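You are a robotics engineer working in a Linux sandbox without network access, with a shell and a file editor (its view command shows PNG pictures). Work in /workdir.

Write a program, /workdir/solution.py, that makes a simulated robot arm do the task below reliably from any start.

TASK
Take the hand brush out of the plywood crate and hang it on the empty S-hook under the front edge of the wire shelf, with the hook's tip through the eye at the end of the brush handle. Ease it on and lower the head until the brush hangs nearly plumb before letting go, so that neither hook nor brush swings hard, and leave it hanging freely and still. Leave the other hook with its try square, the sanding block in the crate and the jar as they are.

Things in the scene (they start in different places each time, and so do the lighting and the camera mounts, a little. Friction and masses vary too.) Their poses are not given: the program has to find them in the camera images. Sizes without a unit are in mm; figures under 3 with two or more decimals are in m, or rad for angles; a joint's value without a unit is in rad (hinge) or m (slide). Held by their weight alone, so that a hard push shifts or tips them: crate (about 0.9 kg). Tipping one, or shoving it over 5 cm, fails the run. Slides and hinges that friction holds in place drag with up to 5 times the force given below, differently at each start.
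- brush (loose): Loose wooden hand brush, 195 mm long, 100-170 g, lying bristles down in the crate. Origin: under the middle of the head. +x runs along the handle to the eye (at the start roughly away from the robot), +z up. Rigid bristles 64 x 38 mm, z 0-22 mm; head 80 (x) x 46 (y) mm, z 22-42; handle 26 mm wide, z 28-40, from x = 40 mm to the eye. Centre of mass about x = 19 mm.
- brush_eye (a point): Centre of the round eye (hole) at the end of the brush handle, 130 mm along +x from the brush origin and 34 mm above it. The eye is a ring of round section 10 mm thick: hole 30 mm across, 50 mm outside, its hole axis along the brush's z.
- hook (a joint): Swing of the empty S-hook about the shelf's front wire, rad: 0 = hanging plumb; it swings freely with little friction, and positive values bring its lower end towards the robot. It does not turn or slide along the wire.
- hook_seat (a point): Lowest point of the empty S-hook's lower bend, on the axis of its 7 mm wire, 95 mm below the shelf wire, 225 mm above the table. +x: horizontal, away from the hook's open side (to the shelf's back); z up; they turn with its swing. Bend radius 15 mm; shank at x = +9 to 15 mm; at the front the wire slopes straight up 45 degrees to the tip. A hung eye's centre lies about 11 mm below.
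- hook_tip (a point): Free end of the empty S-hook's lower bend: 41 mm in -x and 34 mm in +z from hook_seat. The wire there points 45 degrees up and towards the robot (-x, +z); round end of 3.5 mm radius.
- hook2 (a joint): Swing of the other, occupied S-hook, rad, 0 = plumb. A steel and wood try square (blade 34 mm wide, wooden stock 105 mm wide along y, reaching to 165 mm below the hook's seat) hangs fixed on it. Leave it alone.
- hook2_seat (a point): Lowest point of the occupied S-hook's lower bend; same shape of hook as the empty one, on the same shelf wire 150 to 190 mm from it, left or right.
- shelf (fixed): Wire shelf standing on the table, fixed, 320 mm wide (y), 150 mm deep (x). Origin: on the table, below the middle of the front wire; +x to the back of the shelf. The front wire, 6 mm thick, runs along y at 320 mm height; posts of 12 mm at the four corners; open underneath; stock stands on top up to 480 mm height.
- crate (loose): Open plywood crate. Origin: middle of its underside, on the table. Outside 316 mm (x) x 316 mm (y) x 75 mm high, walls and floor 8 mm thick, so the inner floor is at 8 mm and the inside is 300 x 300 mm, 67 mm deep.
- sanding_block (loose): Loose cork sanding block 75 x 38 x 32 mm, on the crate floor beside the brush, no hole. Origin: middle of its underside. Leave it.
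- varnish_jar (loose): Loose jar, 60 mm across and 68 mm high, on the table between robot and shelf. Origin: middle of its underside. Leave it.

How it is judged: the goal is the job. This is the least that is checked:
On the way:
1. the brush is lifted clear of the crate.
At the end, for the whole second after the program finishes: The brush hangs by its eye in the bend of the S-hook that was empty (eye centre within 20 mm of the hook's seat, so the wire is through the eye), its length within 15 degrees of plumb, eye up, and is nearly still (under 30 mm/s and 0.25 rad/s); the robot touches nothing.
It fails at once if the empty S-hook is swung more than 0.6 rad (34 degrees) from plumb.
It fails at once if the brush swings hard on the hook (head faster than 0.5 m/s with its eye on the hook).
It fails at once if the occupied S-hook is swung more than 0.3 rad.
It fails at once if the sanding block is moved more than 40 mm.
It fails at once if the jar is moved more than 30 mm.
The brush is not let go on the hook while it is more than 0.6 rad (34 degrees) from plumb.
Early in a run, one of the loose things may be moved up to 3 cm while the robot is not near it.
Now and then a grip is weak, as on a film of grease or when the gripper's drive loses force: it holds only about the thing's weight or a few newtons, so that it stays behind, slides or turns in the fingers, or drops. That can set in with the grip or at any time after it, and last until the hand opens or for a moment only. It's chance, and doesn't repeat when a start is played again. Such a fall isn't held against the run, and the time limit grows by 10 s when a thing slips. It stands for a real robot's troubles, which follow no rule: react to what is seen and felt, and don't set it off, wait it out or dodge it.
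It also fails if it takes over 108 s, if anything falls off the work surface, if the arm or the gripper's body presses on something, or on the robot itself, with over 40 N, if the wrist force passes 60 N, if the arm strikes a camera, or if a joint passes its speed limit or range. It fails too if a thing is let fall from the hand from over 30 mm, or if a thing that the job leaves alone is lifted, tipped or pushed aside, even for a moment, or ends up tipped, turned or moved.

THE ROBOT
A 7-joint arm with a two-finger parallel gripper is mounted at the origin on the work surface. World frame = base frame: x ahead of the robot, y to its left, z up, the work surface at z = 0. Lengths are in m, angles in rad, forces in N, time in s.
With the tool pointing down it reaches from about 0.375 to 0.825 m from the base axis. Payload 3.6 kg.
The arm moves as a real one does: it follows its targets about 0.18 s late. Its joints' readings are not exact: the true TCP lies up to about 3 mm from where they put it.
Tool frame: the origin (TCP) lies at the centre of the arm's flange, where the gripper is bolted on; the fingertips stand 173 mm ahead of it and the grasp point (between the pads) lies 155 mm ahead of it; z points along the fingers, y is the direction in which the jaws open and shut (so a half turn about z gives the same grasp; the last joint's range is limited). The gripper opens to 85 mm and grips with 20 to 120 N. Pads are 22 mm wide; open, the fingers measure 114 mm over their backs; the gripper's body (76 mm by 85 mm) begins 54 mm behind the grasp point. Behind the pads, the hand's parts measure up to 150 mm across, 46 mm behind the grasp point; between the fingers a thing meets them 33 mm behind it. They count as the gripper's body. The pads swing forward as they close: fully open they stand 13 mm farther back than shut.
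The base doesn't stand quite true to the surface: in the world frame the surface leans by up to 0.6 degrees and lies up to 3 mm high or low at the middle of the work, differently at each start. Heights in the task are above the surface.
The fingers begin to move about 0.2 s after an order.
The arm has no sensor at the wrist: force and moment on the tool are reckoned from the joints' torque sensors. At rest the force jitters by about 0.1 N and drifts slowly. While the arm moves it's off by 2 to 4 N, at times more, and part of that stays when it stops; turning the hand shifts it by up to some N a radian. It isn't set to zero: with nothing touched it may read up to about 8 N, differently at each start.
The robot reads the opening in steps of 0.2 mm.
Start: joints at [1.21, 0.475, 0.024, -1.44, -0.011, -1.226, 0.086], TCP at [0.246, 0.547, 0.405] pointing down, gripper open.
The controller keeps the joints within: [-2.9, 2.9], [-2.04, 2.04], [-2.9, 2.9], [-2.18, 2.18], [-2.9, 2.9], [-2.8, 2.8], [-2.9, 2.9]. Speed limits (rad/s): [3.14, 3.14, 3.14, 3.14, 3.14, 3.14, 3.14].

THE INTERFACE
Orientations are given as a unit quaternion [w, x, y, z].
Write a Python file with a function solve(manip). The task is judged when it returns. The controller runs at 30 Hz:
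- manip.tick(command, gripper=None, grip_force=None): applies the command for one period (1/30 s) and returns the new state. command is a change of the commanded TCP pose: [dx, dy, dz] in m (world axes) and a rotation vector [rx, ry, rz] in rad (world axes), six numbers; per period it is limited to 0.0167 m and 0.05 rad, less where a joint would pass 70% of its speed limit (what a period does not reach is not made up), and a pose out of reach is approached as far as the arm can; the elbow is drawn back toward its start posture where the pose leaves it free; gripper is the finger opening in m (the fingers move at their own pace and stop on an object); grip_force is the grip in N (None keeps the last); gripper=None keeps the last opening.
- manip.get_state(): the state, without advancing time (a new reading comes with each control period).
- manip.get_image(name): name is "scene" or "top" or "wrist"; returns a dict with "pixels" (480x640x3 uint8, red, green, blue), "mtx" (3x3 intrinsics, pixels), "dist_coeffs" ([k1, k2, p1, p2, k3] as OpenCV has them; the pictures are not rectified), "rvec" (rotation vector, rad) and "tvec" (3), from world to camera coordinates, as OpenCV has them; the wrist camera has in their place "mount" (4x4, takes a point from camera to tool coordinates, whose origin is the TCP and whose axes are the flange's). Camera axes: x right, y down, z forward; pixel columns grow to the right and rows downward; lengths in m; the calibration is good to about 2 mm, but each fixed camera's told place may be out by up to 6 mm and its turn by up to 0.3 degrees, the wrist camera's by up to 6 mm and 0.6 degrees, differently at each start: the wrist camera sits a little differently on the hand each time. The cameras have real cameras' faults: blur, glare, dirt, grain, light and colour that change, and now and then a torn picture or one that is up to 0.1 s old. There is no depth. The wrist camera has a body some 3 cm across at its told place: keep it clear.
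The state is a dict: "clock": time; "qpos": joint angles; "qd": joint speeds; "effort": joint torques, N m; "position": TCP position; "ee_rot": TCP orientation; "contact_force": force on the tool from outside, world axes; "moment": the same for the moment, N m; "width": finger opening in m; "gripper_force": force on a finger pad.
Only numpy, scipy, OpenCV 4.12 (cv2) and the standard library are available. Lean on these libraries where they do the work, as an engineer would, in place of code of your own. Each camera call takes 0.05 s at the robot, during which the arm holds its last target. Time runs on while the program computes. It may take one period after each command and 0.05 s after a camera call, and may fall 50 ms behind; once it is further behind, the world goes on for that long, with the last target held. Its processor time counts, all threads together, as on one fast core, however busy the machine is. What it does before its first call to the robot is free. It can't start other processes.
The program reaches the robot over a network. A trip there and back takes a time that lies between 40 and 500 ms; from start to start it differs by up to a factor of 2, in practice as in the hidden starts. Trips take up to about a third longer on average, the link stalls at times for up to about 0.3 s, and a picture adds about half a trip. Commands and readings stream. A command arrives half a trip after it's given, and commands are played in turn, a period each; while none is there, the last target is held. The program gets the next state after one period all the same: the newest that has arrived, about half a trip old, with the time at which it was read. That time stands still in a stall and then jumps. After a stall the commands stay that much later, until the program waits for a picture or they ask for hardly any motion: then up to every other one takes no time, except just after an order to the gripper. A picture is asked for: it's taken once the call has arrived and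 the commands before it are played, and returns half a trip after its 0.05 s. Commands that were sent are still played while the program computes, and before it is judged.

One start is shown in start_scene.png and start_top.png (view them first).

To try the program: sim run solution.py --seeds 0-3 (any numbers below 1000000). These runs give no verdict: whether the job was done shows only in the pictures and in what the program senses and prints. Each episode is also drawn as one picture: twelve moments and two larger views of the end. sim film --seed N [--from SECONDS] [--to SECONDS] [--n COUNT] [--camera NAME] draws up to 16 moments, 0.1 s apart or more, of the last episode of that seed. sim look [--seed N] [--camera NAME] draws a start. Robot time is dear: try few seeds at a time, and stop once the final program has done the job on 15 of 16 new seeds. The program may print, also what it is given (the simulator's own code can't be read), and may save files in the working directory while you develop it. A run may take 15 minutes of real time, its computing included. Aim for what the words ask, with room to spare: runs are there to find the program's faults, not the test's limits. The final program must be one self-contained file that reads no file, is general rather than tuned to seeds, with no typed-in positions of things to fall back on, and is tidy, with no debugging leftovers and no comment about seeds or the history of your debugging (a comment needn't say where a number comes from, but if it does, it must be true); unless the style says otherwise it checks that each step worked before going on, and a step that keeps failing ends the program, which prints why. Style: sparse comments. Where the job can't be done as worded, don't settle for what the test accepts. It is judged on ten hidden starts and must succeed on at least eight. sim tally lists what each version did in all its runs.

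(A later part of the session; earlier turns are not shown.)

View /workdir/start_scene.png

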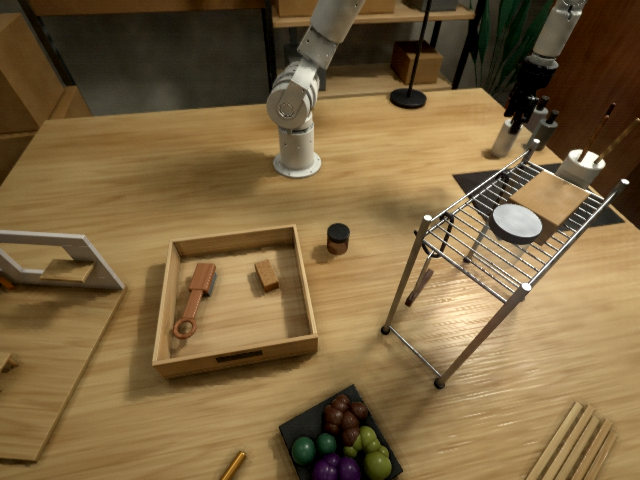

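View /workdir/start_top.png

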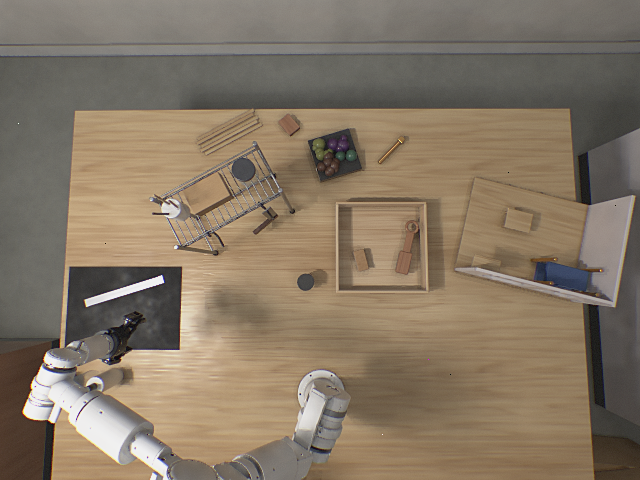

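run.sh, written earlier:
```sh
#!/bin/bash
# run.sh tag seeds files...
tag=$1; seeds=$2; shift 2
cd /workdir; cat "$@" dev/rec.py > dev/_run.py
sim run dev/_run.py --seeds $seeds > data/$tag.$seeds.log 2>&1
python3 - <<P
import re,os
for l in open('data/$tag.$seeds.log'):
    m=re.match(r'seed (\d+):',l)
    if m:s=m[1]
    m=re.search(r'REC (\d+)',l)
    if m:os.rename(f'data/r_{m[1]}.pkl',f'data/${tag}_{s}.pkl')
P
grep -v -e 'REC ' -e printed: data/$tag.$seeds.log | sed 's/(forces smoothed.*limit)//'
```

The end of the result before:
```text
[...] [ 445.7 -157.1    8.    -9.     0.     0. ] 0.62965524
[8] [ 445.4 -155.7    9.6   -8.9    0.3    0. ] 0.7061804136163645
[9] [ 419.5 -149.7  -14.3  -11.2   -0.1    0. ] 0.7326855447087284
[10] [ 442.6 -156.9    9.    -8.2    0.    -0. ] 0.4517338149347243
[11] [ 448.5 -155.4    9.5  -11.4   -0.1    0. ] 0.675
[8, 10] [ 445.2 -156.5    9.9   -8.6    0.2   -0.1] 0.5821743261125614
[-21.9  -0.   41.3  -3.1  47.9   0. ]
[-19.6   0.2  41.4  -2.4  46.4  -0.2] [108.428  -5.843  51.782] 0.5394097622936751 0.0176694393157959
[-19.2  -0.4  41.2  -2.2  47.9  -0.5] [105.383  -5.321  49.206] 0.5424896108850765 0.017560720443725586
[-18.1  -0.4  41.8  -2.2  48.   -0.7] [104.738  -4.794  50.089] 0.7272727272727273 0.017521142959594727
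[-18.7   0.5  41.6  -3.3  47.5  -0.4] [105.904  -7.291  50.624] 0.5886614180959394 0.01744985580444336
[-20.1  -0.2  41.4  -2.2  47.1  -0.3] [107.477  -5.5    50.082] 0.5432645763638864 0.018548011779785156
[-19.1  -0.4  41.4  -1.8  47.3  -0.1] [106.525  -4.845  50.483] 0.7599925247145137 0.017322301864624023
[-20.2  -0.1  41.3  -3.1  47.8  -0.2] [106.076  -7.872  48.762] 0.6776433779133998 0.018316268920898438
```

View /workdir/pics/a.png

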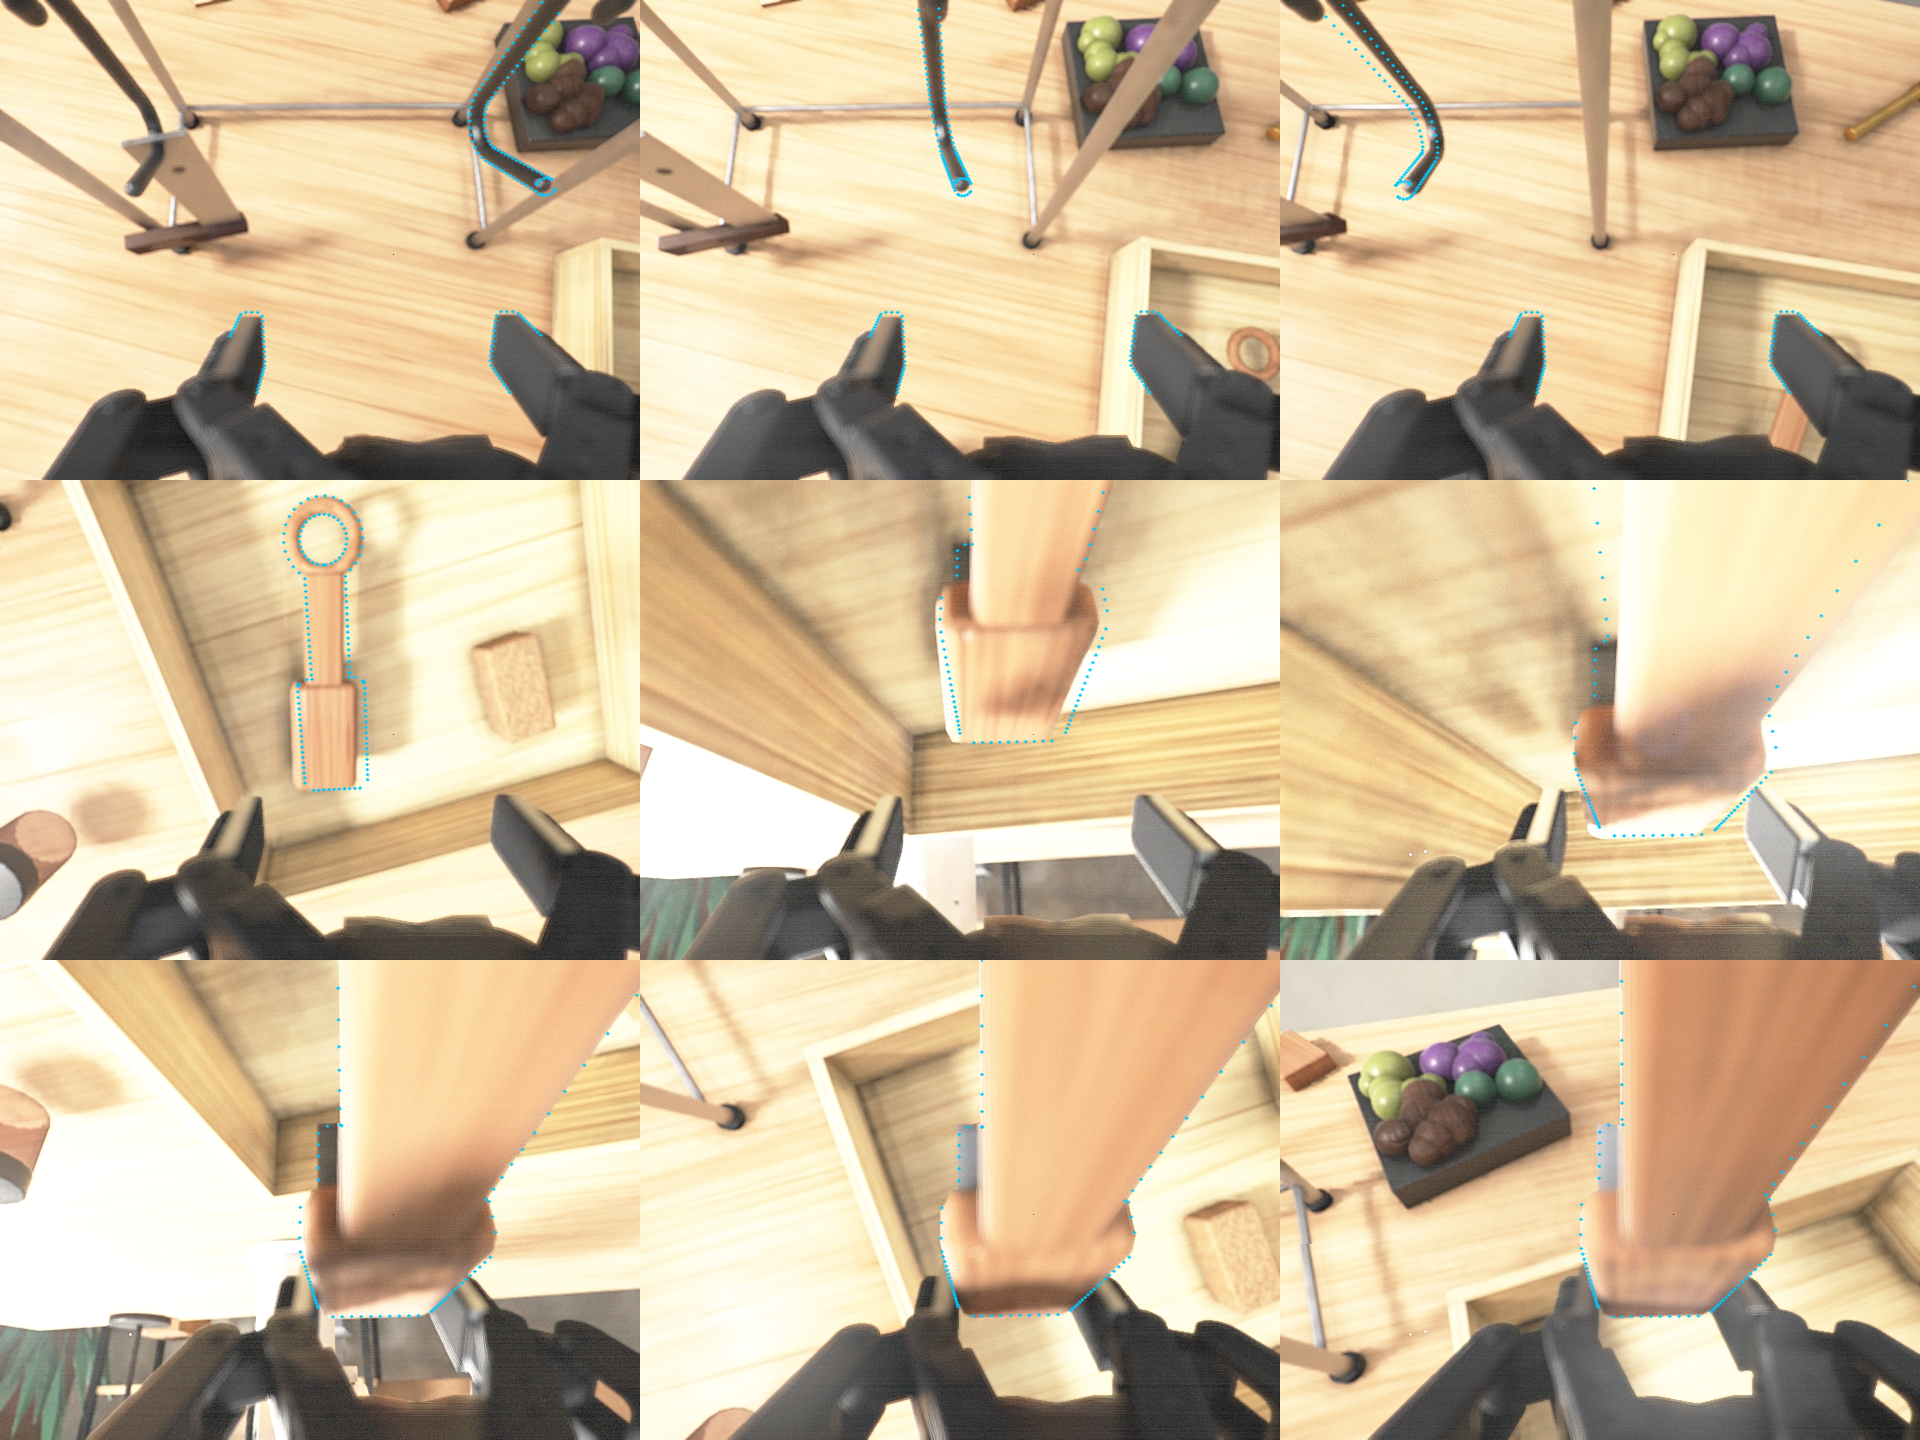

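```bash
cd /workdir/dev; python3 - <<'E'
s=open('p1_vision.py').read()
a=s.index('def find_edges');b=s.index('def fit_pose')
s=s[:a]+'''def edge_profiles(view, shape, T, reach, last_row):
    """Silhouette points, their normals and weights in the picture, and the edge peaks along each normal."""
    p, n = shape.silhouette(inv(T)[:3, 3])
    uv = view.project(p, T)
    seen = ((uv > 4) & (uv < (635, 475 if view.tool is None else last_row))).all(1) & (apply(T, p)[:, 2] > .01)
    if seen.sum() < 12:
        return None
    p, uv = p[seen], uv[seen]
    normal = unit(view.project(p + 1e-4 * n[seen], T) - uv)
    line = uv[:, None] + np.arange(-reach - 1, reach + 1.1, .5)[:, None] * normal[:, None]
    tangent = (normal[:, ::-1] * (1, -1))[:, None]
    profile = np.mean([sample(view.colours, line + k * tangent) for k in (-3, -1.5, 0, 1.5, 3)], 0)
    profile[..., 0] = np.exp(profile[..., 0] - profile[..., 0].max(1, keepdims=True))
    rise = profile[:, 4:] - profile[:, :-4]
    if shape.dark:
        response = np.maximum(rise[..., 0], 0) / 3
    else:
        response = norm(rise * (1, 3, 1.5), axis=2) - 1.5 * rise[..., 1]
    level = .02 + 1.5 * np.median(response)
    peaks = (response >= maximum_filter1d(response, 7)) * response ** 2 / (response ** 2 + level ** 2)
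    spacing = KDTree(uv).query(uv, 2)[0][:, 1]
    return p, normal, np.sqrt(np.clip(spacing / 5, .3, 4)), peaks


def fit_shape(shape, views, place, sigma, reach=24, last_row=300):
    """Fits x so that place(x, view), shape to camera, lies on edges. Returns x and a quality from 0 to 1."""
    sigma, z = np.asarray(sigma), np.zeros(len(sigma))
    eye, rng = np.eye(len(z)), np.random.default_rng(0)
    for reach, starts, spread in ((reach, 200, 1.), (8, 40, .2)):
        slopes, weights, peaks = [], [], []
        for view in views:
            found = edge_profiles(view, shape, place(z * sigma, view), reach, last_row)
            if found:
                uv = np.array([view.project(found[0], place((z + d) * sigma, view)) for d in [0, *.01 * eye]])
                slopes.append(((uv[1:] - uv[0]) * found[1]).sum(2).T / .01)
                weights.append(found[2])
                peaks.append(found[3])
        if not slopes:
            return z * sigma, 0.
        J, weight, peaks = np.vstack(slopes), np.concatenate(weights), np.vstack(peaks)
        nearest = distance_transform_edt(peaks < .3, (1e3, 1), return_indices=True)[1][1]
        rows = np.arange(len(J))

        # Reweighted least squares from many starts at once, on the linearised model.
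        d = spread * rng.normal(size=(starts, len(z))) * np.linspace(0, 1.3, starts)[:, None]
        for tolerance in (6, 4, 3, 2, 1.5, 1.5, 1.5, 1.5):
            offset = d @ J.T
            at = nearest[rows, np.clip(2 * (offset + reach) + .5, 0, 4 * reach).astype(int)]
            edge = at / 2 - reach
            support = weight * peaks[rows, at] * np.exp(-.5 * ((edge - offset) / tolerance) ** 2)
            w = support / tolerance ** 2
            d = np.linalg.solve((J.T * w[:, None]) @ J + eye, ((w * edge) @ J - z)[..., None])[..., 0]
        best = (support.sum(1) - .5 * ((z + d) ** 2).sum(1)).argmax()
        z = z + d[best]
    return z * sigma, float(support[best].sum() / weight.sum())


'''+s[b:]
s=s.replace('from scipy.optimize import least_squares\n','from scipy.ndimage import distance_transform_edt, maximum_filter1d\nfrom scipy.spatial import KDTree\n')
a=s.index('    fits = []\n    for dx, dy');b=s.index('def spot_hooks')
s=s[:a]+'''    x, quality = fit_shape(PADS, [view], lambda x, v: inv(pose(x) @ v.mount), [.004] * 3, 30, 475)
    return pose(x) @ view.mount, quality


'''+s[b:]
s=s.replace("def fit_held(view, held, reaches=(14, 8, 5)):","def fit_held(view, held):").replace("reaches=reaches, last_row=375","reach=50, last_row=375")
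open('p1_vision.py','w').write(s)
E
cat >> t3.py <<'E'
hs=[fit_pose(HOOK,[V[i] for i in ids],h[0],(.01,.01,.01,.001,.001,.15))[0] for h,ids in zip(H,([5,7],[3,5]))]
SH=Shape([wire([[x,y,z] for z in np.arange(.03,.3,.01)],.006) for x in (0,.15) for y in (-.16,.16)]+[wire(apply(inv(S)@h,HOOK_LINE),.0035) for h in []],dark=True)
for v in V[3:8]:
    s,q=fit_pose(SH,[v],S,(.006,.006,1e-5,.01,.01,.02),about=(0,0,.225));print(sh(inv(S)@s@shift(z=.225)),q, [sh(inv(h)@fit_pose(HOOK,[v],h,(.004,.004,1e-5,1e-5,1e-5,1e-5))[0])[:2] for h in hs])
tile([cv2.resize(draw(V[5],PADS,V[5].tool)[290:440,x:x+150],None,fx=5,fy=5,interpolation=2) for x in (170,460)],2,'b.png')
E
python3 t3.py
```

View /workdir/pics/a.png

View /workdir/pics/b.png

```text
0 [ 3.2 -2.2  1.2] 0.61 0.01 [598. 190.  14.] 0.19 [ 496. -226.    4.] 0.66 [-44.8  72.2 -16. ] 0.65
1 [2.6 3.7 0. ] 0.69 0.01 [594. 254.  31.] 0.24 [ 529. -253.   -5.] 0.65 [-50.7 -73.7   8. ] 0.58
2 [ 4.9 -1.  -1.5] 0.72 0.01 [586. 190.  16.] 0.23 [ 529. -244.    6.] 0.62 [-43.8  71.   -6. ] 0.7
3 [-0.2 -0.4  1.4] 0.7 0.01 [574. 186.  25.] 0.27 [ 526. -223.   -2.] 0.64 [-36.3 -82.7 -16. ] 0.61
4 [-1.3 -0.4 -5.3] 0.66 0.01 [614. 214.  15.] 0.28 [ 526. -205.    4.] 0.68 [-42.   69.2   8. ] 0.74
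5 [-3.9 -1.7 -3.3] 0.7 0.01 [610. 234.  19.] 0.28 [ 541. -208.   -1.] 0.64 [-58.8 -70.    1. ] 0.63
6 [ 0.1 -2.1  3.3] 0.64 0.01 [598. 198.  21.] 0.26 [ 544. -214.   -5.] 0.66 [-61.  79.   2.] 0.55
7 [0.2 1.4 0.7] 0.67 0.01 [598. 242.  17.] 0.28 [ 520. -241.    6.] 0.66 [-49.4  74.6  -9. ] 0.67
8 [1.9 2.  0.3] 0.57 0.01 [594. 246.  28.] 0.24 [ 520. -220.   -3.] 0.69 [-59.8  75.1  15. ] 0.65
9 [ 0.4 -2.7  0.8] 0.69 0.01 [618. 190.  28.] 0.2 [ 532. -199.   -2.] 0.67 [-43.8  70.4  -7. ] 0.61
10 [ 3.7  3.5 -3.9] 0.71 0.01 [622. 186.  17.] 0.3 [ 538. -214.   -4.] 0.67 [-51.2  71.4 -11. ] 0.72
11 [ 5.  -1.9 -2.2] 0.7 0.01 [570. 206.  16.] 0.18 [ 508. -268.    2.] 0.63 [-54.6  74.3  16. ] 0.63
[ 1.379 -0.151 -0.705] [2.523 2.172 2.423]
[ 3.008 -2.138  1.633] 0.5388868670366772
[ 3.064 -2.171  0.873] 0.6330563391782594
[ 3.039 -2.192  0.877] 0.6519968985825368
[ 3.129 -2.21   0.786] 0.6647694417574341
[ 3.087 -2.228  0.9  ] 0.6342584075544364
[ 3.177 -2.207  0.802] 0.6562982279728315
[ 2.459 -2.202  0.283] 0.5151242950806026
[ 3.239 -2.418  2.002] 0.4802692601151687
[ 1.123 -2.158  0.757] 0.5609335322637753
0.04161238670349121
[  5.4 -77.9 225.   13.2   0.3   0. ] 0.7473399243373128 0.2737476 0.10656685
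[  6.3  95.7 225.6  16.6   0.5   0.2] 0.6677255146506197 0.04381434 0.19780226
[5, 6, 7] [  6.7 -73.8 225.1  13.3   1.3   0.7] 0.5543192342494656
[5, 7] [  3.4 -76.  229.3  11.2   0.8   1. ] 0.7647477281971763
[6, 7] [  7.2 -73.3 223.8  12.5   0.6   0.9] 0.7647481892634242
[5, 6] [  0.4 -74.4 233.4  13.1   0.7   0.8] 0.7043310314413849
[ 445.7 -157.1    8.    -9.     0.     0. ] 0.63038266
[8] [ 446.5 -149.6   10.3  -11.7    0.3    0.1] 0.6878473355368404
[9] [ 444.2 -149.4    9.   -12.5   -0.2    0.1] 0.7015387985480892
[10] [ 443.6 -152.     8.5  -12.7   -0.1    0.2] 0.663873859708803
[11] [ 447.7 -155.2    9.4  -11.3   -0.2    0.3] 0.41594216048970695
[8, 10] [ 446.6 -149.7    9.8  -11.6   -0.3    0.1] 0.5219064479829227
[-21.6  -7.9  41.5  -0.3  48.4  -0.3]
[-22.1  -8.   39.6  -0.5  51.   -0.5] [99.983 -8.355 40.272] 0.27137175899791044 0.013592243194580078
[-20.1  -8.3  39.8  -0.6  50.4  -0.7] [100.102  -8.648  43.064] 0.29336765592703085 0.015563726425170898
[-24.2  -8.5  40.2  -0.3  51.   -0.7] [101.909  -8.     39.01 ] 0.25805907979247267 0.01587843894958496
[-22.1  -6.8  39.4  -0.2  48.7  -0.2] [104.497  -6.907  44.354] 0.26902510206755675 0.015932798385620117
[-19.6  -6.4  41.1  -0.5  49.9  -0.3] [101.78   -7.157  45.236] 0.24608393343529622 0.014937877655029297
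[-24.8  -7.3  40.1  -0.8  50.2  -0.3] [103.661  -8.811  39.953] 0.2967516862129313 0.015439033508300781
[-20.5  -8.1  40.3   0.1  52.3  -0.4] [97.023 -7.137 39.674] 0.22530401674090983 0.016002655029296875
[  2.9   2.6 225.    1.3  -0.2   0.8] 0.5603833219877813 [array([-0., -0.]), array([-0.1,  0.1])]
[  3.5  -0.  225.    1.1   0.3   0.8] 0.6198184380868135 [array([-0., -0.]), array([-0.6, -1.6])]
[  2.8  -1.4 225.    1.4   0.1   0.7] 0.568353363675631 [array([-0.2,  0.1]), array([0.2, 0. ])]
[  2.6   3.2 225.    1.2   0.1   0.6] 0.5484677385039851 [array([2.2, 2.3]), array([ 0., -0.])]
[ -5.8  -1.3 225.   -0.8   0.2   0.7] 0.38928368753542275 [array([0.4, 0.1]), array([ 0., -0.])]
```

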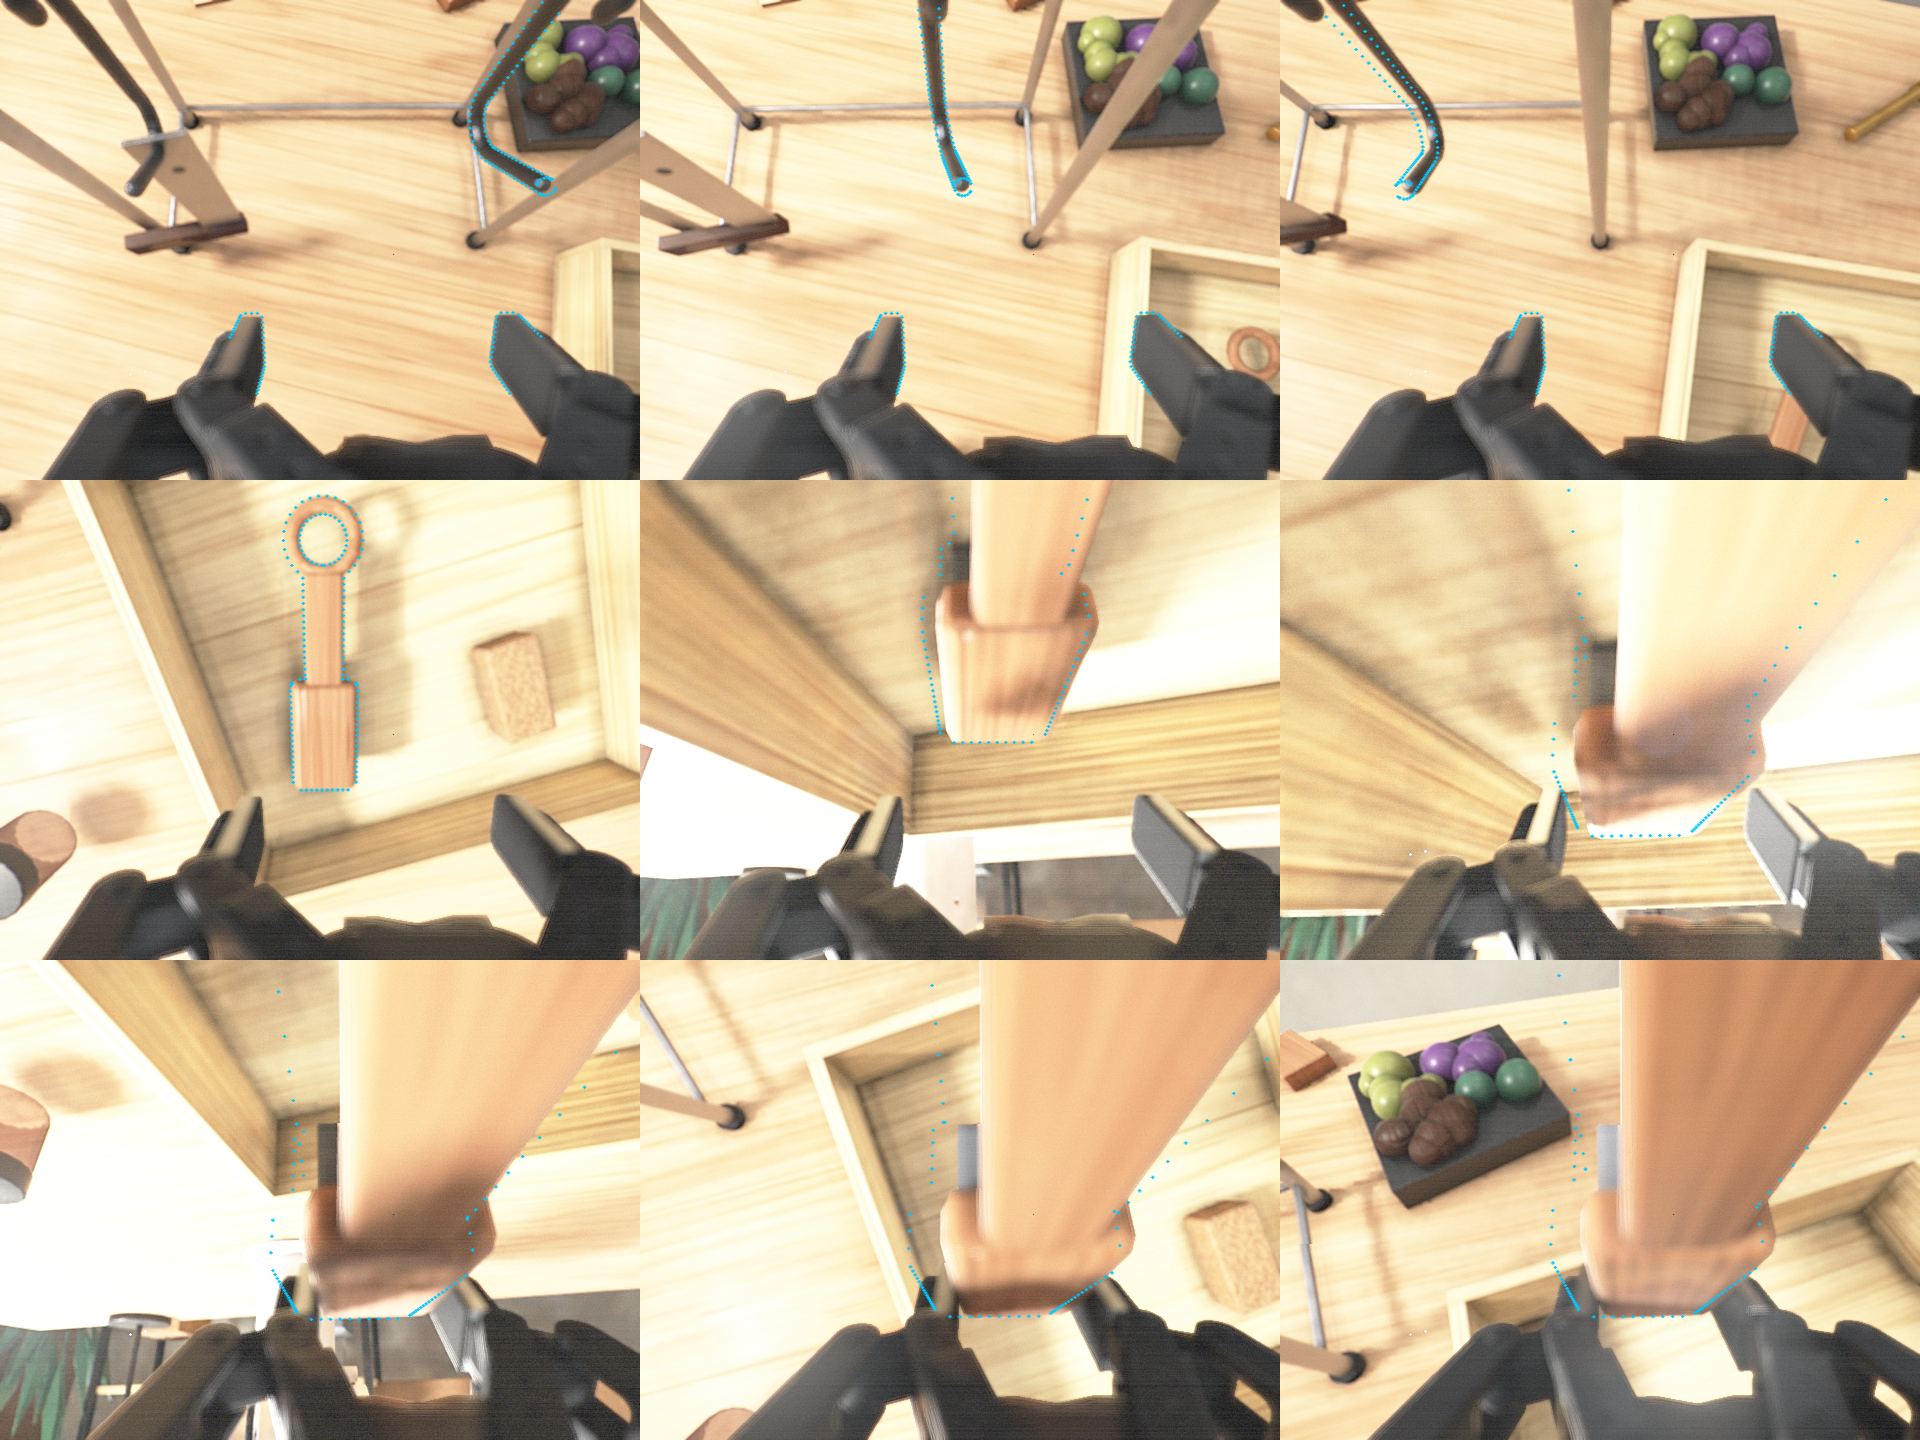

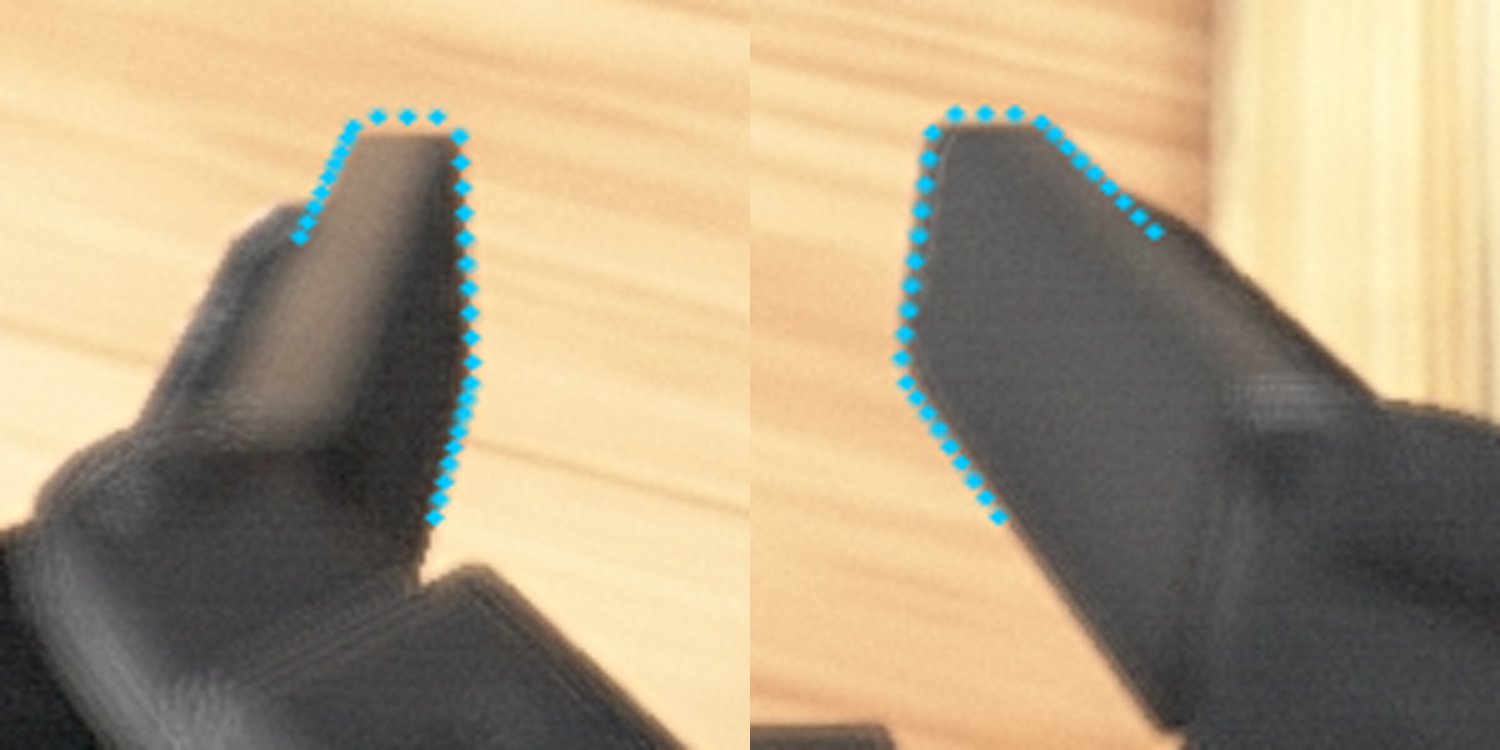

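```bash
cd /workdir/dev; cat > t4.py <<'E'
from v import *
d=rec('p2_0');V=views(d);m=calibrate_mount(V[5])[0];V=views(d,m);S=find_shelf(V[:2])[0]
Q=np.array([s['qpos'] for _,_,s in d['st']])
for i in range(3,13):
    _,_,s,n=d['im'][i]
    print(i,'qd',s['qd']*1e3,'\n    dq',(s['qpos']-Q[n-1])*1e3,'eff',s['effort'].round(1))
# consistency of the picture itself: feet and posts
SH=Shape([wire([[x,y,z] for z in np.arange(.03,.3,.01)],.006) for x in (0,.15) for y in (-.16,.16)],dark=True)
S=fit_pose(SH,V[4:6],S,(.006,.006,1e-5,.01,.01,.02),about=(0,0,.225))[0]
tile([draw(v,SH,S) for v in V[3:8]],3,'a.png')
E
python3 t4.py
```

View /workdir/pics/a.png

```text
3 qd [-3.305 -2.833  8.492 -2.255 -5.467  1.66   3.408] 
    dq [ -1.525  -3.076   6.357  -6.046 -15.693   8.83   16.807] eff [ -1.3 -33.7   0.6   8.8  -1.7   1.6   0. ]
4 qd [-11.086  -1.221   3.392  -1.64  -12.118  -0.678   3.471] 
    dq [-5.565 -3.825  8.736 -3.336  2.632  1.992 -6.543] eff [ -2.4 -29.7   0.3   7.4  -1.7   0.9   0. ]
5 qd [-9.311 -1.031  2.755 -0.279 -0.532 -1.103 -0.648] 
    dq [ -7.384  -2.11   11.872  -0.832   7.873   0.639 -14.997] eff [ -1.7 -28.    1.6   7.8  -0.3   1.2  -0.2]
6 qd [-1.112  5.419  6.313  1.423 -9.665  1.908  3.911] 
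    dq [-20.669   0.046  18.107   5.728   9.449  -4.428 -19.658] eff [ -2.4 -10.1   1.1  16.9  -1.5  -0.6   0. ]
7 qd [-18.633 -12.685  10.429  -0.23   -7.827  -0.912   4.307] 
    dq [-30.514  -1.261  32.976   1.628  -1.097  -2.628  -6.719] eff [ -2.7 -31.3   0.7   9.   -1.4   1.2   0.1]
8 qd [  6.206 -14.424  19.616 -15.343 -10.024  -0.161   7.402] 
    dq [-23.913  -1.335  41.277   0.356 -25.252  -7.539  23.811] eff [ -1.4 -41.5   0.1   6.2  -1.1  -1.5  -0.1]
9 qd [-6.663 -0.429 14.091 -1.177 -7.514 -1.113  7.022] 
    dq [-18.304  10.872  38.198  17.372 -17.14  -32.013  19.616] eff [ -2.2 -48.5  -0.8  11.2  -1.5  -4.6  -0.2]
10 qd [-6.434  0.323  9.737 -2.577 -5.42   1.475  5.287] 
    dq [ -8.031   2.375  14.382 -13.444  -5.218  13.216   8.527] eff [ -2.1 -40.5  -0.4   3.9  -1.1  -2.8  -0.2]
11 qd [-2.054 -0.422  4.179 -0.443 -1.911 -0.325  1.926] 
    dq [-5.482  1.31   9.254 -2.076 -4.999  2.834  5.504] eff [ -2.  -43.2  -0.1   2.6  -0.8  -3.   -0.2]
12 qd [-2.393 -0.839  2.084 -1.358  0.631 -0.174  0.893] 
    dq [-2.637 -0.929  4.339 -1.123 -2.225  0.233  2.516] eff [ -3.4 -57.3  -0.3   0.9  -1.1  -2.9  -0.2]
```

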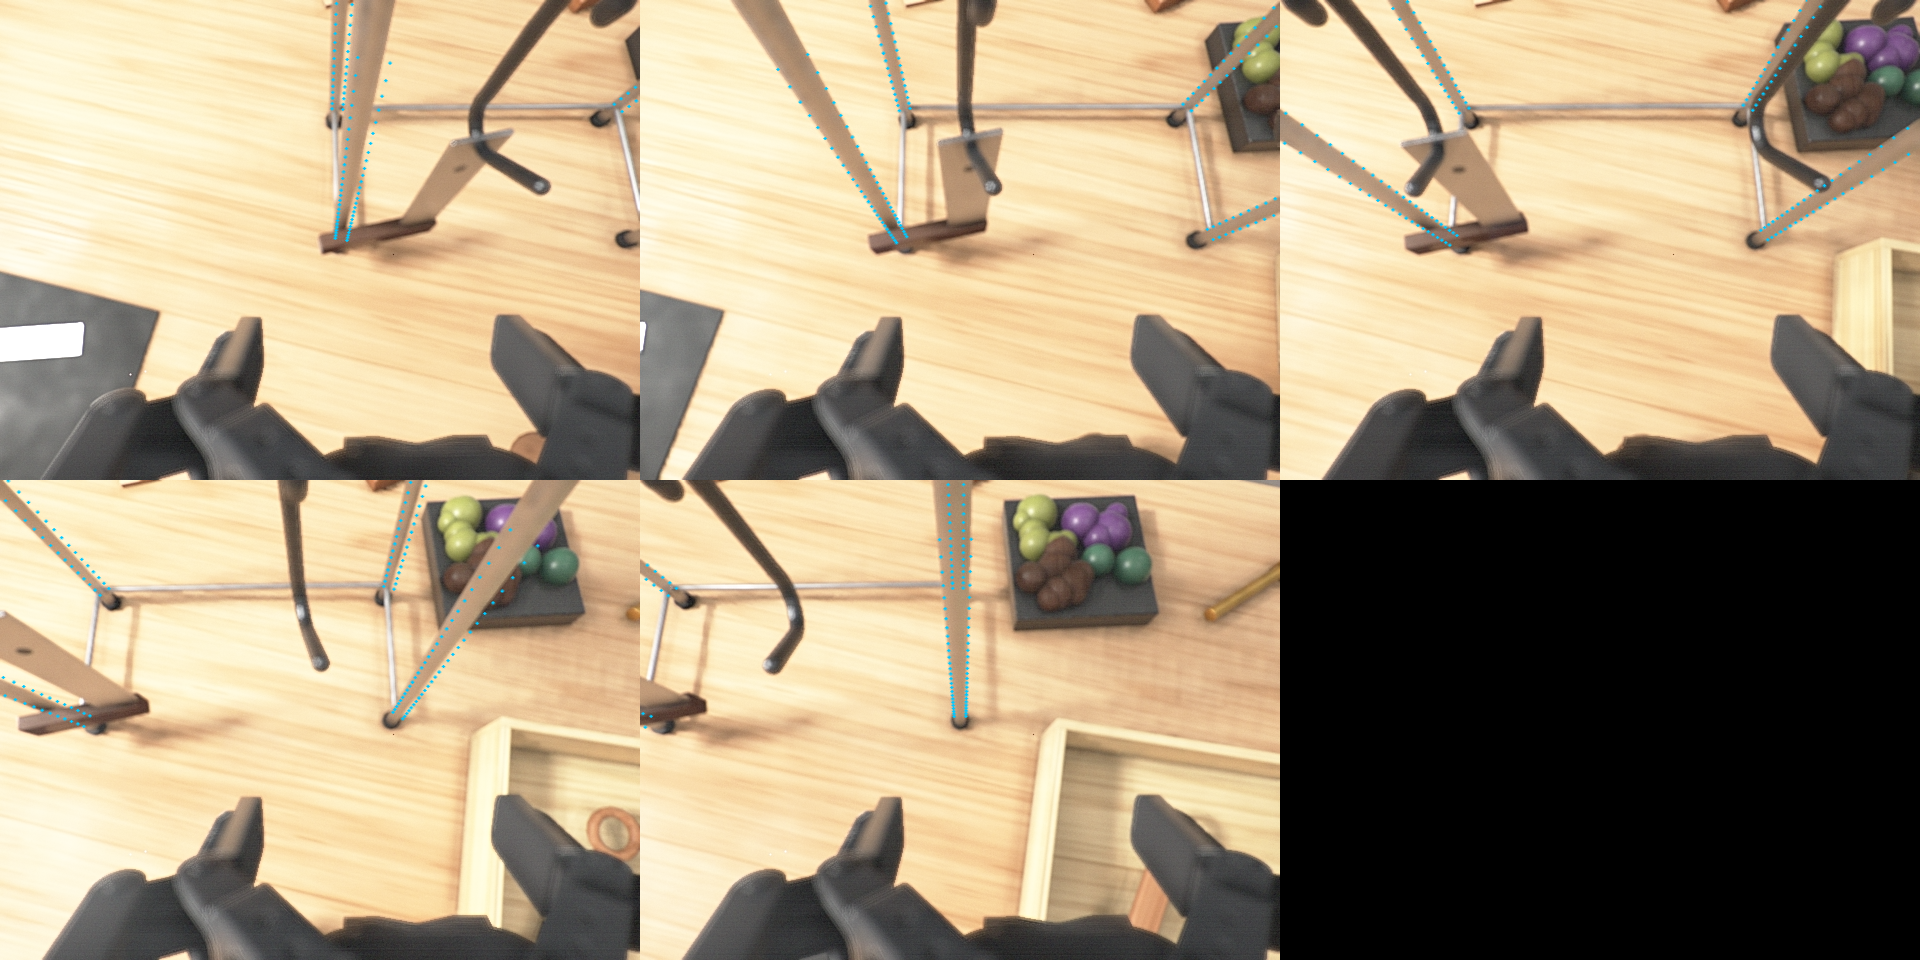

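```bash
cd /workdir/dev; cat > probe3.py <<'E'
def solve(m):
    a=Arm(m); V=[a.look('scene'),a.look('top')]
    S=find_shelf(V)
    cam=shift(-.0707,.0158,-.0316)
    f=lambda y:S@shift(-.105,y,.41)@raised(.52)@DOWN@cam
    a.move(f(0))
    for i in range(4): a.look('wrist')
    for y in (-.015,-.03,-.045,-.06,-.075,-.09,-.09,-.09,-.105,-.12,-.09,-.06,-.03,0):
        a.move(f(y));a.look('wrist')
E
./run.sh p3 0 dev/base.py dev/probe3.py
cat > t5.py <<'E'
from v import *
d=rec('p3_0');V=views(d);m=calibrate_mount(V[3])[0];V=views(d,m);S=find_shelf(V[:2])[0]
h=spot_hooks(V[3],S)[0][0]
h=fit_pose(HOOK,[V[3],V[15]],h,(.01,.01,.01,.01,.01,.15))[0];print(sh(inv(S)@h))
for v,(_,_,s,n) in list(zip(V,d['im']))[2:]:
    g,q=fit_pose(HOOK,[v],h,(.004,.004,1e-5,1e-5,1e-5,1e-5))
    print(s['clock'],sh(inv(S)@v.tool)[1],sh(inv(S)@g)[:2],round(q,2),s['qpos'],(d['im'][2][1]['mount']-[i for i in d['im'] if i[2] is s][0][1]['mount'])[:3,3]*1e3)
E
python3 t5.py
```

```text
seed 0: ran (34.99 s, 0.24 s of it while the program computed)
  peaks : {'wrist_N': 1.0, 'joint_speed': 0.15}
seed 0 drawn, picture: /workdir/pics/film_15_0.png
1 run
[  3.3 -74.6 229.2  12.3   0.6   0.8]
4.6417 -14.6 [  3.4 -74.4] 0.74 [ 0.831  0.158 -0.434 -1.995 -0.052 -0.489  0.219] [0. 0. 0.]
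5.725 -14.4 [  3.3 -74.6] 0.75 [ 0.825  0.158 -0.426 -1.997 -0.058 -0.489  0.222] [-0. -0.  0.]
6.825 -14.6 [  3.4 -74.7] 0.75 [ 0.818  0.155 -0.419 -1.998 -0.061 -0.489  0.226] [-0. -0.  0.]
7.9083 -14.6 [  3.4 -74.7] 0.74 [ 0.812  0.153 -0.412 -2.    -0.065 -0.489  0.229] [ 0. -0.  0.]
9.7333 -29.5 [  3.6 -74.7] 0.79 [ 0.753  0.146 -0.39  -2.    -0.036 -0.49   0.169] [-0. -0.  0.]
11.55 -44.5 [  3.9 -74.8] 0.83 [ 0.694  0.141 -0.367 -1.999 -0.005 -0.492  0.107] [-0. -0.  0.]
13.3917 -59.4 [  3.8 -74.8] 0.82 [ 0.633  0.137 -0.344 -1.995  0.027 -0.496  0.043] [ 0. -0. -0.]
15.2167 -74.4 [  3.9 -74.8] 0.83 [ 0.571  0.134 -0.321 -1.991  0.06  -0.501 -0.021] [-0. -0.  0.]
17.075 -89.4 [  4.2 -74.7] 0.81 [ 0.509  0.133 -0.298 -1.985  0.093 -0.508 -0.086] [-0. -0.  0.]
18.8667 -104.4 [  4.1 -74.6] 0.78 [ 0.446  0.133 -0.274 -1.979  0.126 -0.516 -0.149] [0. 0. 0.]
20.7167 -104.6 [  4.1 -74.6] 0.78 [ 0.43   0.129 -0.256 -1.983  0.118 -0.515 -0.143] [0. 0. 0.]
22.5083 -104.6 [  4.1 -74.6] 0.77 [ 0.417  0.126 -0.241 -1.986  0.112 -0.514 -0.138] [-0. -0.  0.]
24.3417 -119.4 [  3.9 -74.5] 0.78 [ 0.36   0.129 -0.224 -1.977  0.148 -0.523 -0.204] [-0. -0.  0.]
26.15 -134.4 [  3.7 -74.5] 0.78 [ 0.303  0.133 -0.205 -1.967  0.182 -0.533 -0.267] [-0. -0.  0.]
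27.9833 -104.0 [  3.9 -73.9] 0.77 [ 0.379  0.118 -0.198 -1.994  0.097 -0.512 -0.125] [-0.  0.  0.]
29.825 -74.2 [  3.5 -75. ] 0.83 [ 0.458  0.11  -0.195 -2.015  0.01  -0.497  0.019] [ 0. -0.  0.]
31.6333 -43.7 [  3.4 -74.8] 0.83 [ 0.536  0.106 -0.193 -2.031 -0.076 -0.489  0.164] [-0.  0.  0.]
33.4667 -14.6 [  3.3 -74.6] 0.74 [ 0.612  0.106 -0.192 -2.04  -0.158 -0.487  0.305] [0. 0. 0.]
```

```bash
cd /workdir/dev; python3 - <<'E'
from v import *
d=rec('p2_0')
for i in (5,6,11):
    _,_,s0,n=d['im'][i];print('view',i,s0['clock'],s0['effort'].round(1))
    for c,g,s in d['st'][n-12:n+12]: print('  ',s['clock'],((s['position']-s0['position'])*1e3).round(2),s['effort'][:4].round(1),s['contact_force'].round(1))
E
```

```text
view 5 8.725 [ -1.7 -28.    1.6   7.8  -0.3   1.2  -0.2]
   7.7833 [-11.93  49.14   0.14] [ -3.  -29.4   0.1   7.8] [ 3.4  1.7 -1.5]
   7.825 [-10.14  42.1    0.15] [ -1.9 -28.5   1.3   8.3] [ 2.4 -0.6 -0.4]
   7.85 [-9.07 37.85  0.16] [ -1.4 -28.2   1.7   7. ] [ 4.9 -0.3 -0.1]
   7.8833 [-7.68 32.26  0.17] [ -2.  -28.2   1.1   8.2] [ 2.3 -0.2 -0.3]
   7.9083 [-6.65 28.16  0.18] [ -1.4 -28.5   1.5   7.4] [ 5.2  0.1 -1.2]
   7.9583 [-4.65 20.22  0.2 ] [ -1.3 -27.7   1.8   8.6] [ 1.5 -1.4  0. ]
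   7.9917 [-3.35 15.1   0.22] [ -1.3 -28.    1.6   8. ] [ 3.4 -0.6 -0.7]
   8.0167 [-2.37 11.34  0.23] [ -1.5 -27.7   1.3   7.1] [4.3 0.1 0.1]
   8.0417 [-1.41  7.65  0.23] [ -1.6 -27.9   1.    6.6] [ 5.3  1.3 -0.5]
   8.075 [-0.43  3.18  0.29] [ -0.2 -29.5   2.4   7.6] [ 4.6 -0.4 -1.4]
   8.1 [0.04 0.69 0.38] [ -0.3 -27.3   2.4   7.7] [ 4.5 -0.2 -0.6]
   8.1583 [ 0.63 -2.27  0.4 ] [ -0.2 -27.8   2.7   7.9] [ 4.  -1.4 -0.8]
   8.775 [ 0.04 -0.14  0.  ] [ -1.7 -28.2   1.5   7.8] [ 3.9 -0.5 -0.5]
   8.7917 [ 0.05 -0.18  0.  ] [ -1.7 -28.1   1.5   7.8] [ 3.5 -0.5 -0.4]
   8.8417 [ 0.09 -0.28  0.  ] [ -1.9 -28.1   1.3   7.7] [ 3.4 -0.2 -0.2]
   8.875 [ 0.1  -0.34  0.01] [ -2.  -28.2   1.2   7.7] [ 3.4 -0.2 -0.5]
   8.8917 [ 0.11 -0.36  0.  ] [ -2.  -28.1   1.2   7.7] [ 3.3  0.1 -0.3]
   8.9333 [ 0.12 -0.41  0.  ] [ -1.9 -28.1   1.4   7.8] [ 3.1 -0.2 -0.4]
   8.9667 [ 0.13 -0.44  0.01] [ -1.7 -28.1   1.5   7.9] [ 3.  -0.6 -0.2]
   9.0083 [ 0.14 -0.47  0.01] [ -1.7 -28.    1.6   7.9] [ 2.9 -0.6 -0.1]
   9.025 [ 0.14 -0.47  0.01] [ -1.7 -28.1   1.6   8.1] [ 2.8 -0.8 -0.2]
   9.0583 [ 0.15 -0.49  0.01] [ -1.7 -28.1   1.6   8.2] [ 2.7 -0.7 -0.3]
   9.1083 [ 0.15 -0.5   0.01] [ -1.6 -28.1   1.7   8.2] [ 2.7 -1.  -0.3]
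   9.1333 [ 0.15 -0.5   0.01] [ -1.7 -28.1   1.7   8.2] [ 2.7 -0.8 -0.2]
view 6 10.5917 [ -2.4 -10.1   1.1  16.9  -1.5  -0.6   0. ]
   9.5917 [-13.71  50.04  -2.26] [ -2.8 -27.6   0.9  17.3] [ 3.2  0.2 -0.1]
   9.6333 [-11.95  43.08  -2.26] [ -2.6 -28.2   1.   18.2] [ 2.2  0.2 -1. ]
   9.6667 [-10.55  37.44  -2.25] [ -1.1 -26.    2.3  17.5] [ 2.3 -2.3  0.8]
   9.7 [-9.21 31.86 -2.16] [ -1.4 -25.7   1.7  17.8] [ 4.1 -0.9 -1.7]
   9.7333 [-7.91 26.39 -2.01] [ -1.3 -23.9   1.3  16.8] [ 4.4 -0.1 -0.7]
   9.7583 [-7.01 22.32 -1.89] [ -1.5 -22.9   1.4  17.3] [ 3.5 -0.6 -0.6]
   9.7833 [-6.16 18.29 -1.77] [ -1.  -21.8   2.1  17.6] [ 3.2 -1.7 -0.6]
   9.8333 [-4.66 10.45 -1.51] [ -0.2 -19.6   2.1  16.3] [ 5.4 -0.5 -0.5]
   9.8667 [-4.03  6.18 -1.25] [ -0.9 -18.8   2.4  18.3] [ 2.4 -1.1 -1.3]
   9.9 [-3.37  3.04 -1.11] [ -0.1 -16.9   2.8  16.6] [ 3.1 -1.8  1.2]
   9.925 [-2.99  1.4  -1.05] [  0.1 -16.3   2.9  16.2] [ 3.8 -2.1  2. ]
   9.9667 [-2.41 -0.11 -0.96] [  0.1 -16.1   3.   17.7] [ 2.6 -2.6 -0.1]
   10.625 [ 0.04  0.05 -0.1 ] [ -2.2 -10.7   1.1  16.7] [ 3.4 -0.1  0. ]
   10.65 [ 0.07  0.08 -0.13] [ -2.  -10.7   1.3  16.7] [ 3.9 -0.3  0. ]
   10.675 [ 0.09  0.09 -0.16] [ -2.  -10.6   1.4  16.7] [ 3.8 -0.4 -0.1]
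   10.7167 [ 0.12  0.09 -0.2 ] [ -2.1 -10.3   1.3  16.4] [ 3.8 -0.4  0.5]
   10.7417 [ 0.13  0.07 -0.21] [ -2.2 -10.4   1.2  16.6] [ 3.8 -0.2  0.2]
   10.7833 [ 0.15  0.03 -0.22] [ -2.2 -10.3   1.2  16.5] [ 3.6 -0.2  0.5]
   10.8167 [ 0.15 -0.02 -0.23] [ -2.1 -10.1   1.3  16.4] [ 3.5 -0.3  0.6]
   10.8583 [ 0.17 -0.09 -0.23] [ -2.3 -10.    1.1  16.4] [3.5 0.1 0.9]
   10.8917 [ 0.18 -0.14 -0.23] [ -2.3 -10.1   1.1  16.4] [3.4 0.  1. ]
   10.9167 [ 0.18 -0.17 -0.23] [ -2.4 -10.3   1.   16.5] [3.6 0.2 0.4]
   10.95 [ 0.19 -0.21 -0.23] [ -2.4 -10.5   1.   16.7] [3.5 0.2 0.1]
   10.9833 [ 0.19 -0.25 -0.23] [ -2.4 -10.5   1.1  16.7] [ 3.8  0.1 -0.1]
view 11 20.8833 [ -2.  -43.2  -0.1   2.6  -0.8  -3.   -0.2]
   19.9333 [ 0.09 -0.02 20.64] [ -2.5 -38.8  -0.5   3.9] [ 2.2 -1.3 -4.8]
   19.9583 [ 0.08 -0.02 18.77] [ -2.6 -39.   -0.6   4. ] [ 2.1 -1.1 -4.5]
   19.9917 [ 0.07 -0.02 16.33] [ -2.7 -38.4  -0.7   3.2] [ 3.7 -1.2 -3.5]
   20.025 [ 0.06 -0.02 13.96] [ -2.8 -39.3  -0.9   3. ] [ 4.1 -1.2 -5.1]
   20.05 [ 0.05 -0.02 12.25] [ -2.9 -39.4  -0.9   3.7] [ 2.6 -0.6 -4.5]
   20.0917 [ 0.04 -0.01  9.6 ] [ -3.2 -39.9  -1.3   3.5] [ 3.4 -0.  -5.2]
   20.1167 [ 0.03 -0.01  8.15] [ -2.7 -40.3  -0.8   3.9] [ 2.  -0.8 -5.2]
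   20.1583 [ 0.02 -0.01  6.  ] [ -2.2 -40.2  -0.4   3.2] [ 3.4 -2.2 -5.4]
   20.1917 [ 0.01 -0.    4.57] [ -2.2 -40.3  -0.4   3.4] [ 3.1 -2.1 -5.1]
   20.2167 [ 0.01 -0.    3.66] [ -1.8 -40.7   0.    3.7] [ 2.1 -2.9 -5.5]
   20.25 [ 0.   -0.01  2.71] [ -2.  -41.   -0.3   3.5] [ 2.6 -2.4 -6.5]
   20.2833 [ 0.01 -0.01  2.01] [ -1.6 -40.7   0.2   3.6] [ 2.  -3.3 -6.1]
   20.925 [ 0.    0.   -0.01] [ -2.1 -43.7  -0.1   2.6] [ 3.8 -2.7 -5.5]
   20.9583 [-0.    0.01 -0.02] [ -2.1 -43.9  -0.1   2.6] [ 4.1 -2.7 -5.3]
   20.975 [-0.    0.01 -0.03] [ -2.1 -44.   -0.1   2.6] [ 3.9 -2.7 -5.4]
   21.0167 [-0.    0.01 -0.03] [ -2.1 -44.3  -0.1   2.6] [ 3.8 -2.6 -5.2]
   21.05 [ 0.    0.01 -0.03] [ -2.1 -44.7  -0.1   2.6] [ 3.9 -2.8 -5.3]
   21.0833 [-0.    0.02 -0.04] [ -2.1 -44.9  -0.1   2.6] [ 3.8 -2.9 -5.4]
   21.1167 [-0.    0.02 -0.04] [ -2.1 -45.2  -0.1   2.6] [ 3.7 -2.6 -5.5]
   21.1583 [-0.    0.02 -0.04] [ -2.1 -45.6  -0.1   2.6] [ 3.9 -2.9 -5.4]
   21.1917 [ 0.    0.02 -0.04] [ -2.1 -45.8  -0.1   2.6] [ 4.  -2.8 -5.2]
   21.2083 [ 0.    0.02 -0.04] [ -2.1 -46.   -0.1   2.6] [ 3.7 -2.7 -5.3]
   21.2333 [ 0.    0.02 -0.04] [ -2.1 -46.2  -0.1   2.6] [ 4.  -2.7 -5.2]
   21.2833 [-0.    0.02 -0.04] [ -2.2 -46.6  -0.1   2.6] [ 3.8 -2.5 -5.1]
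```

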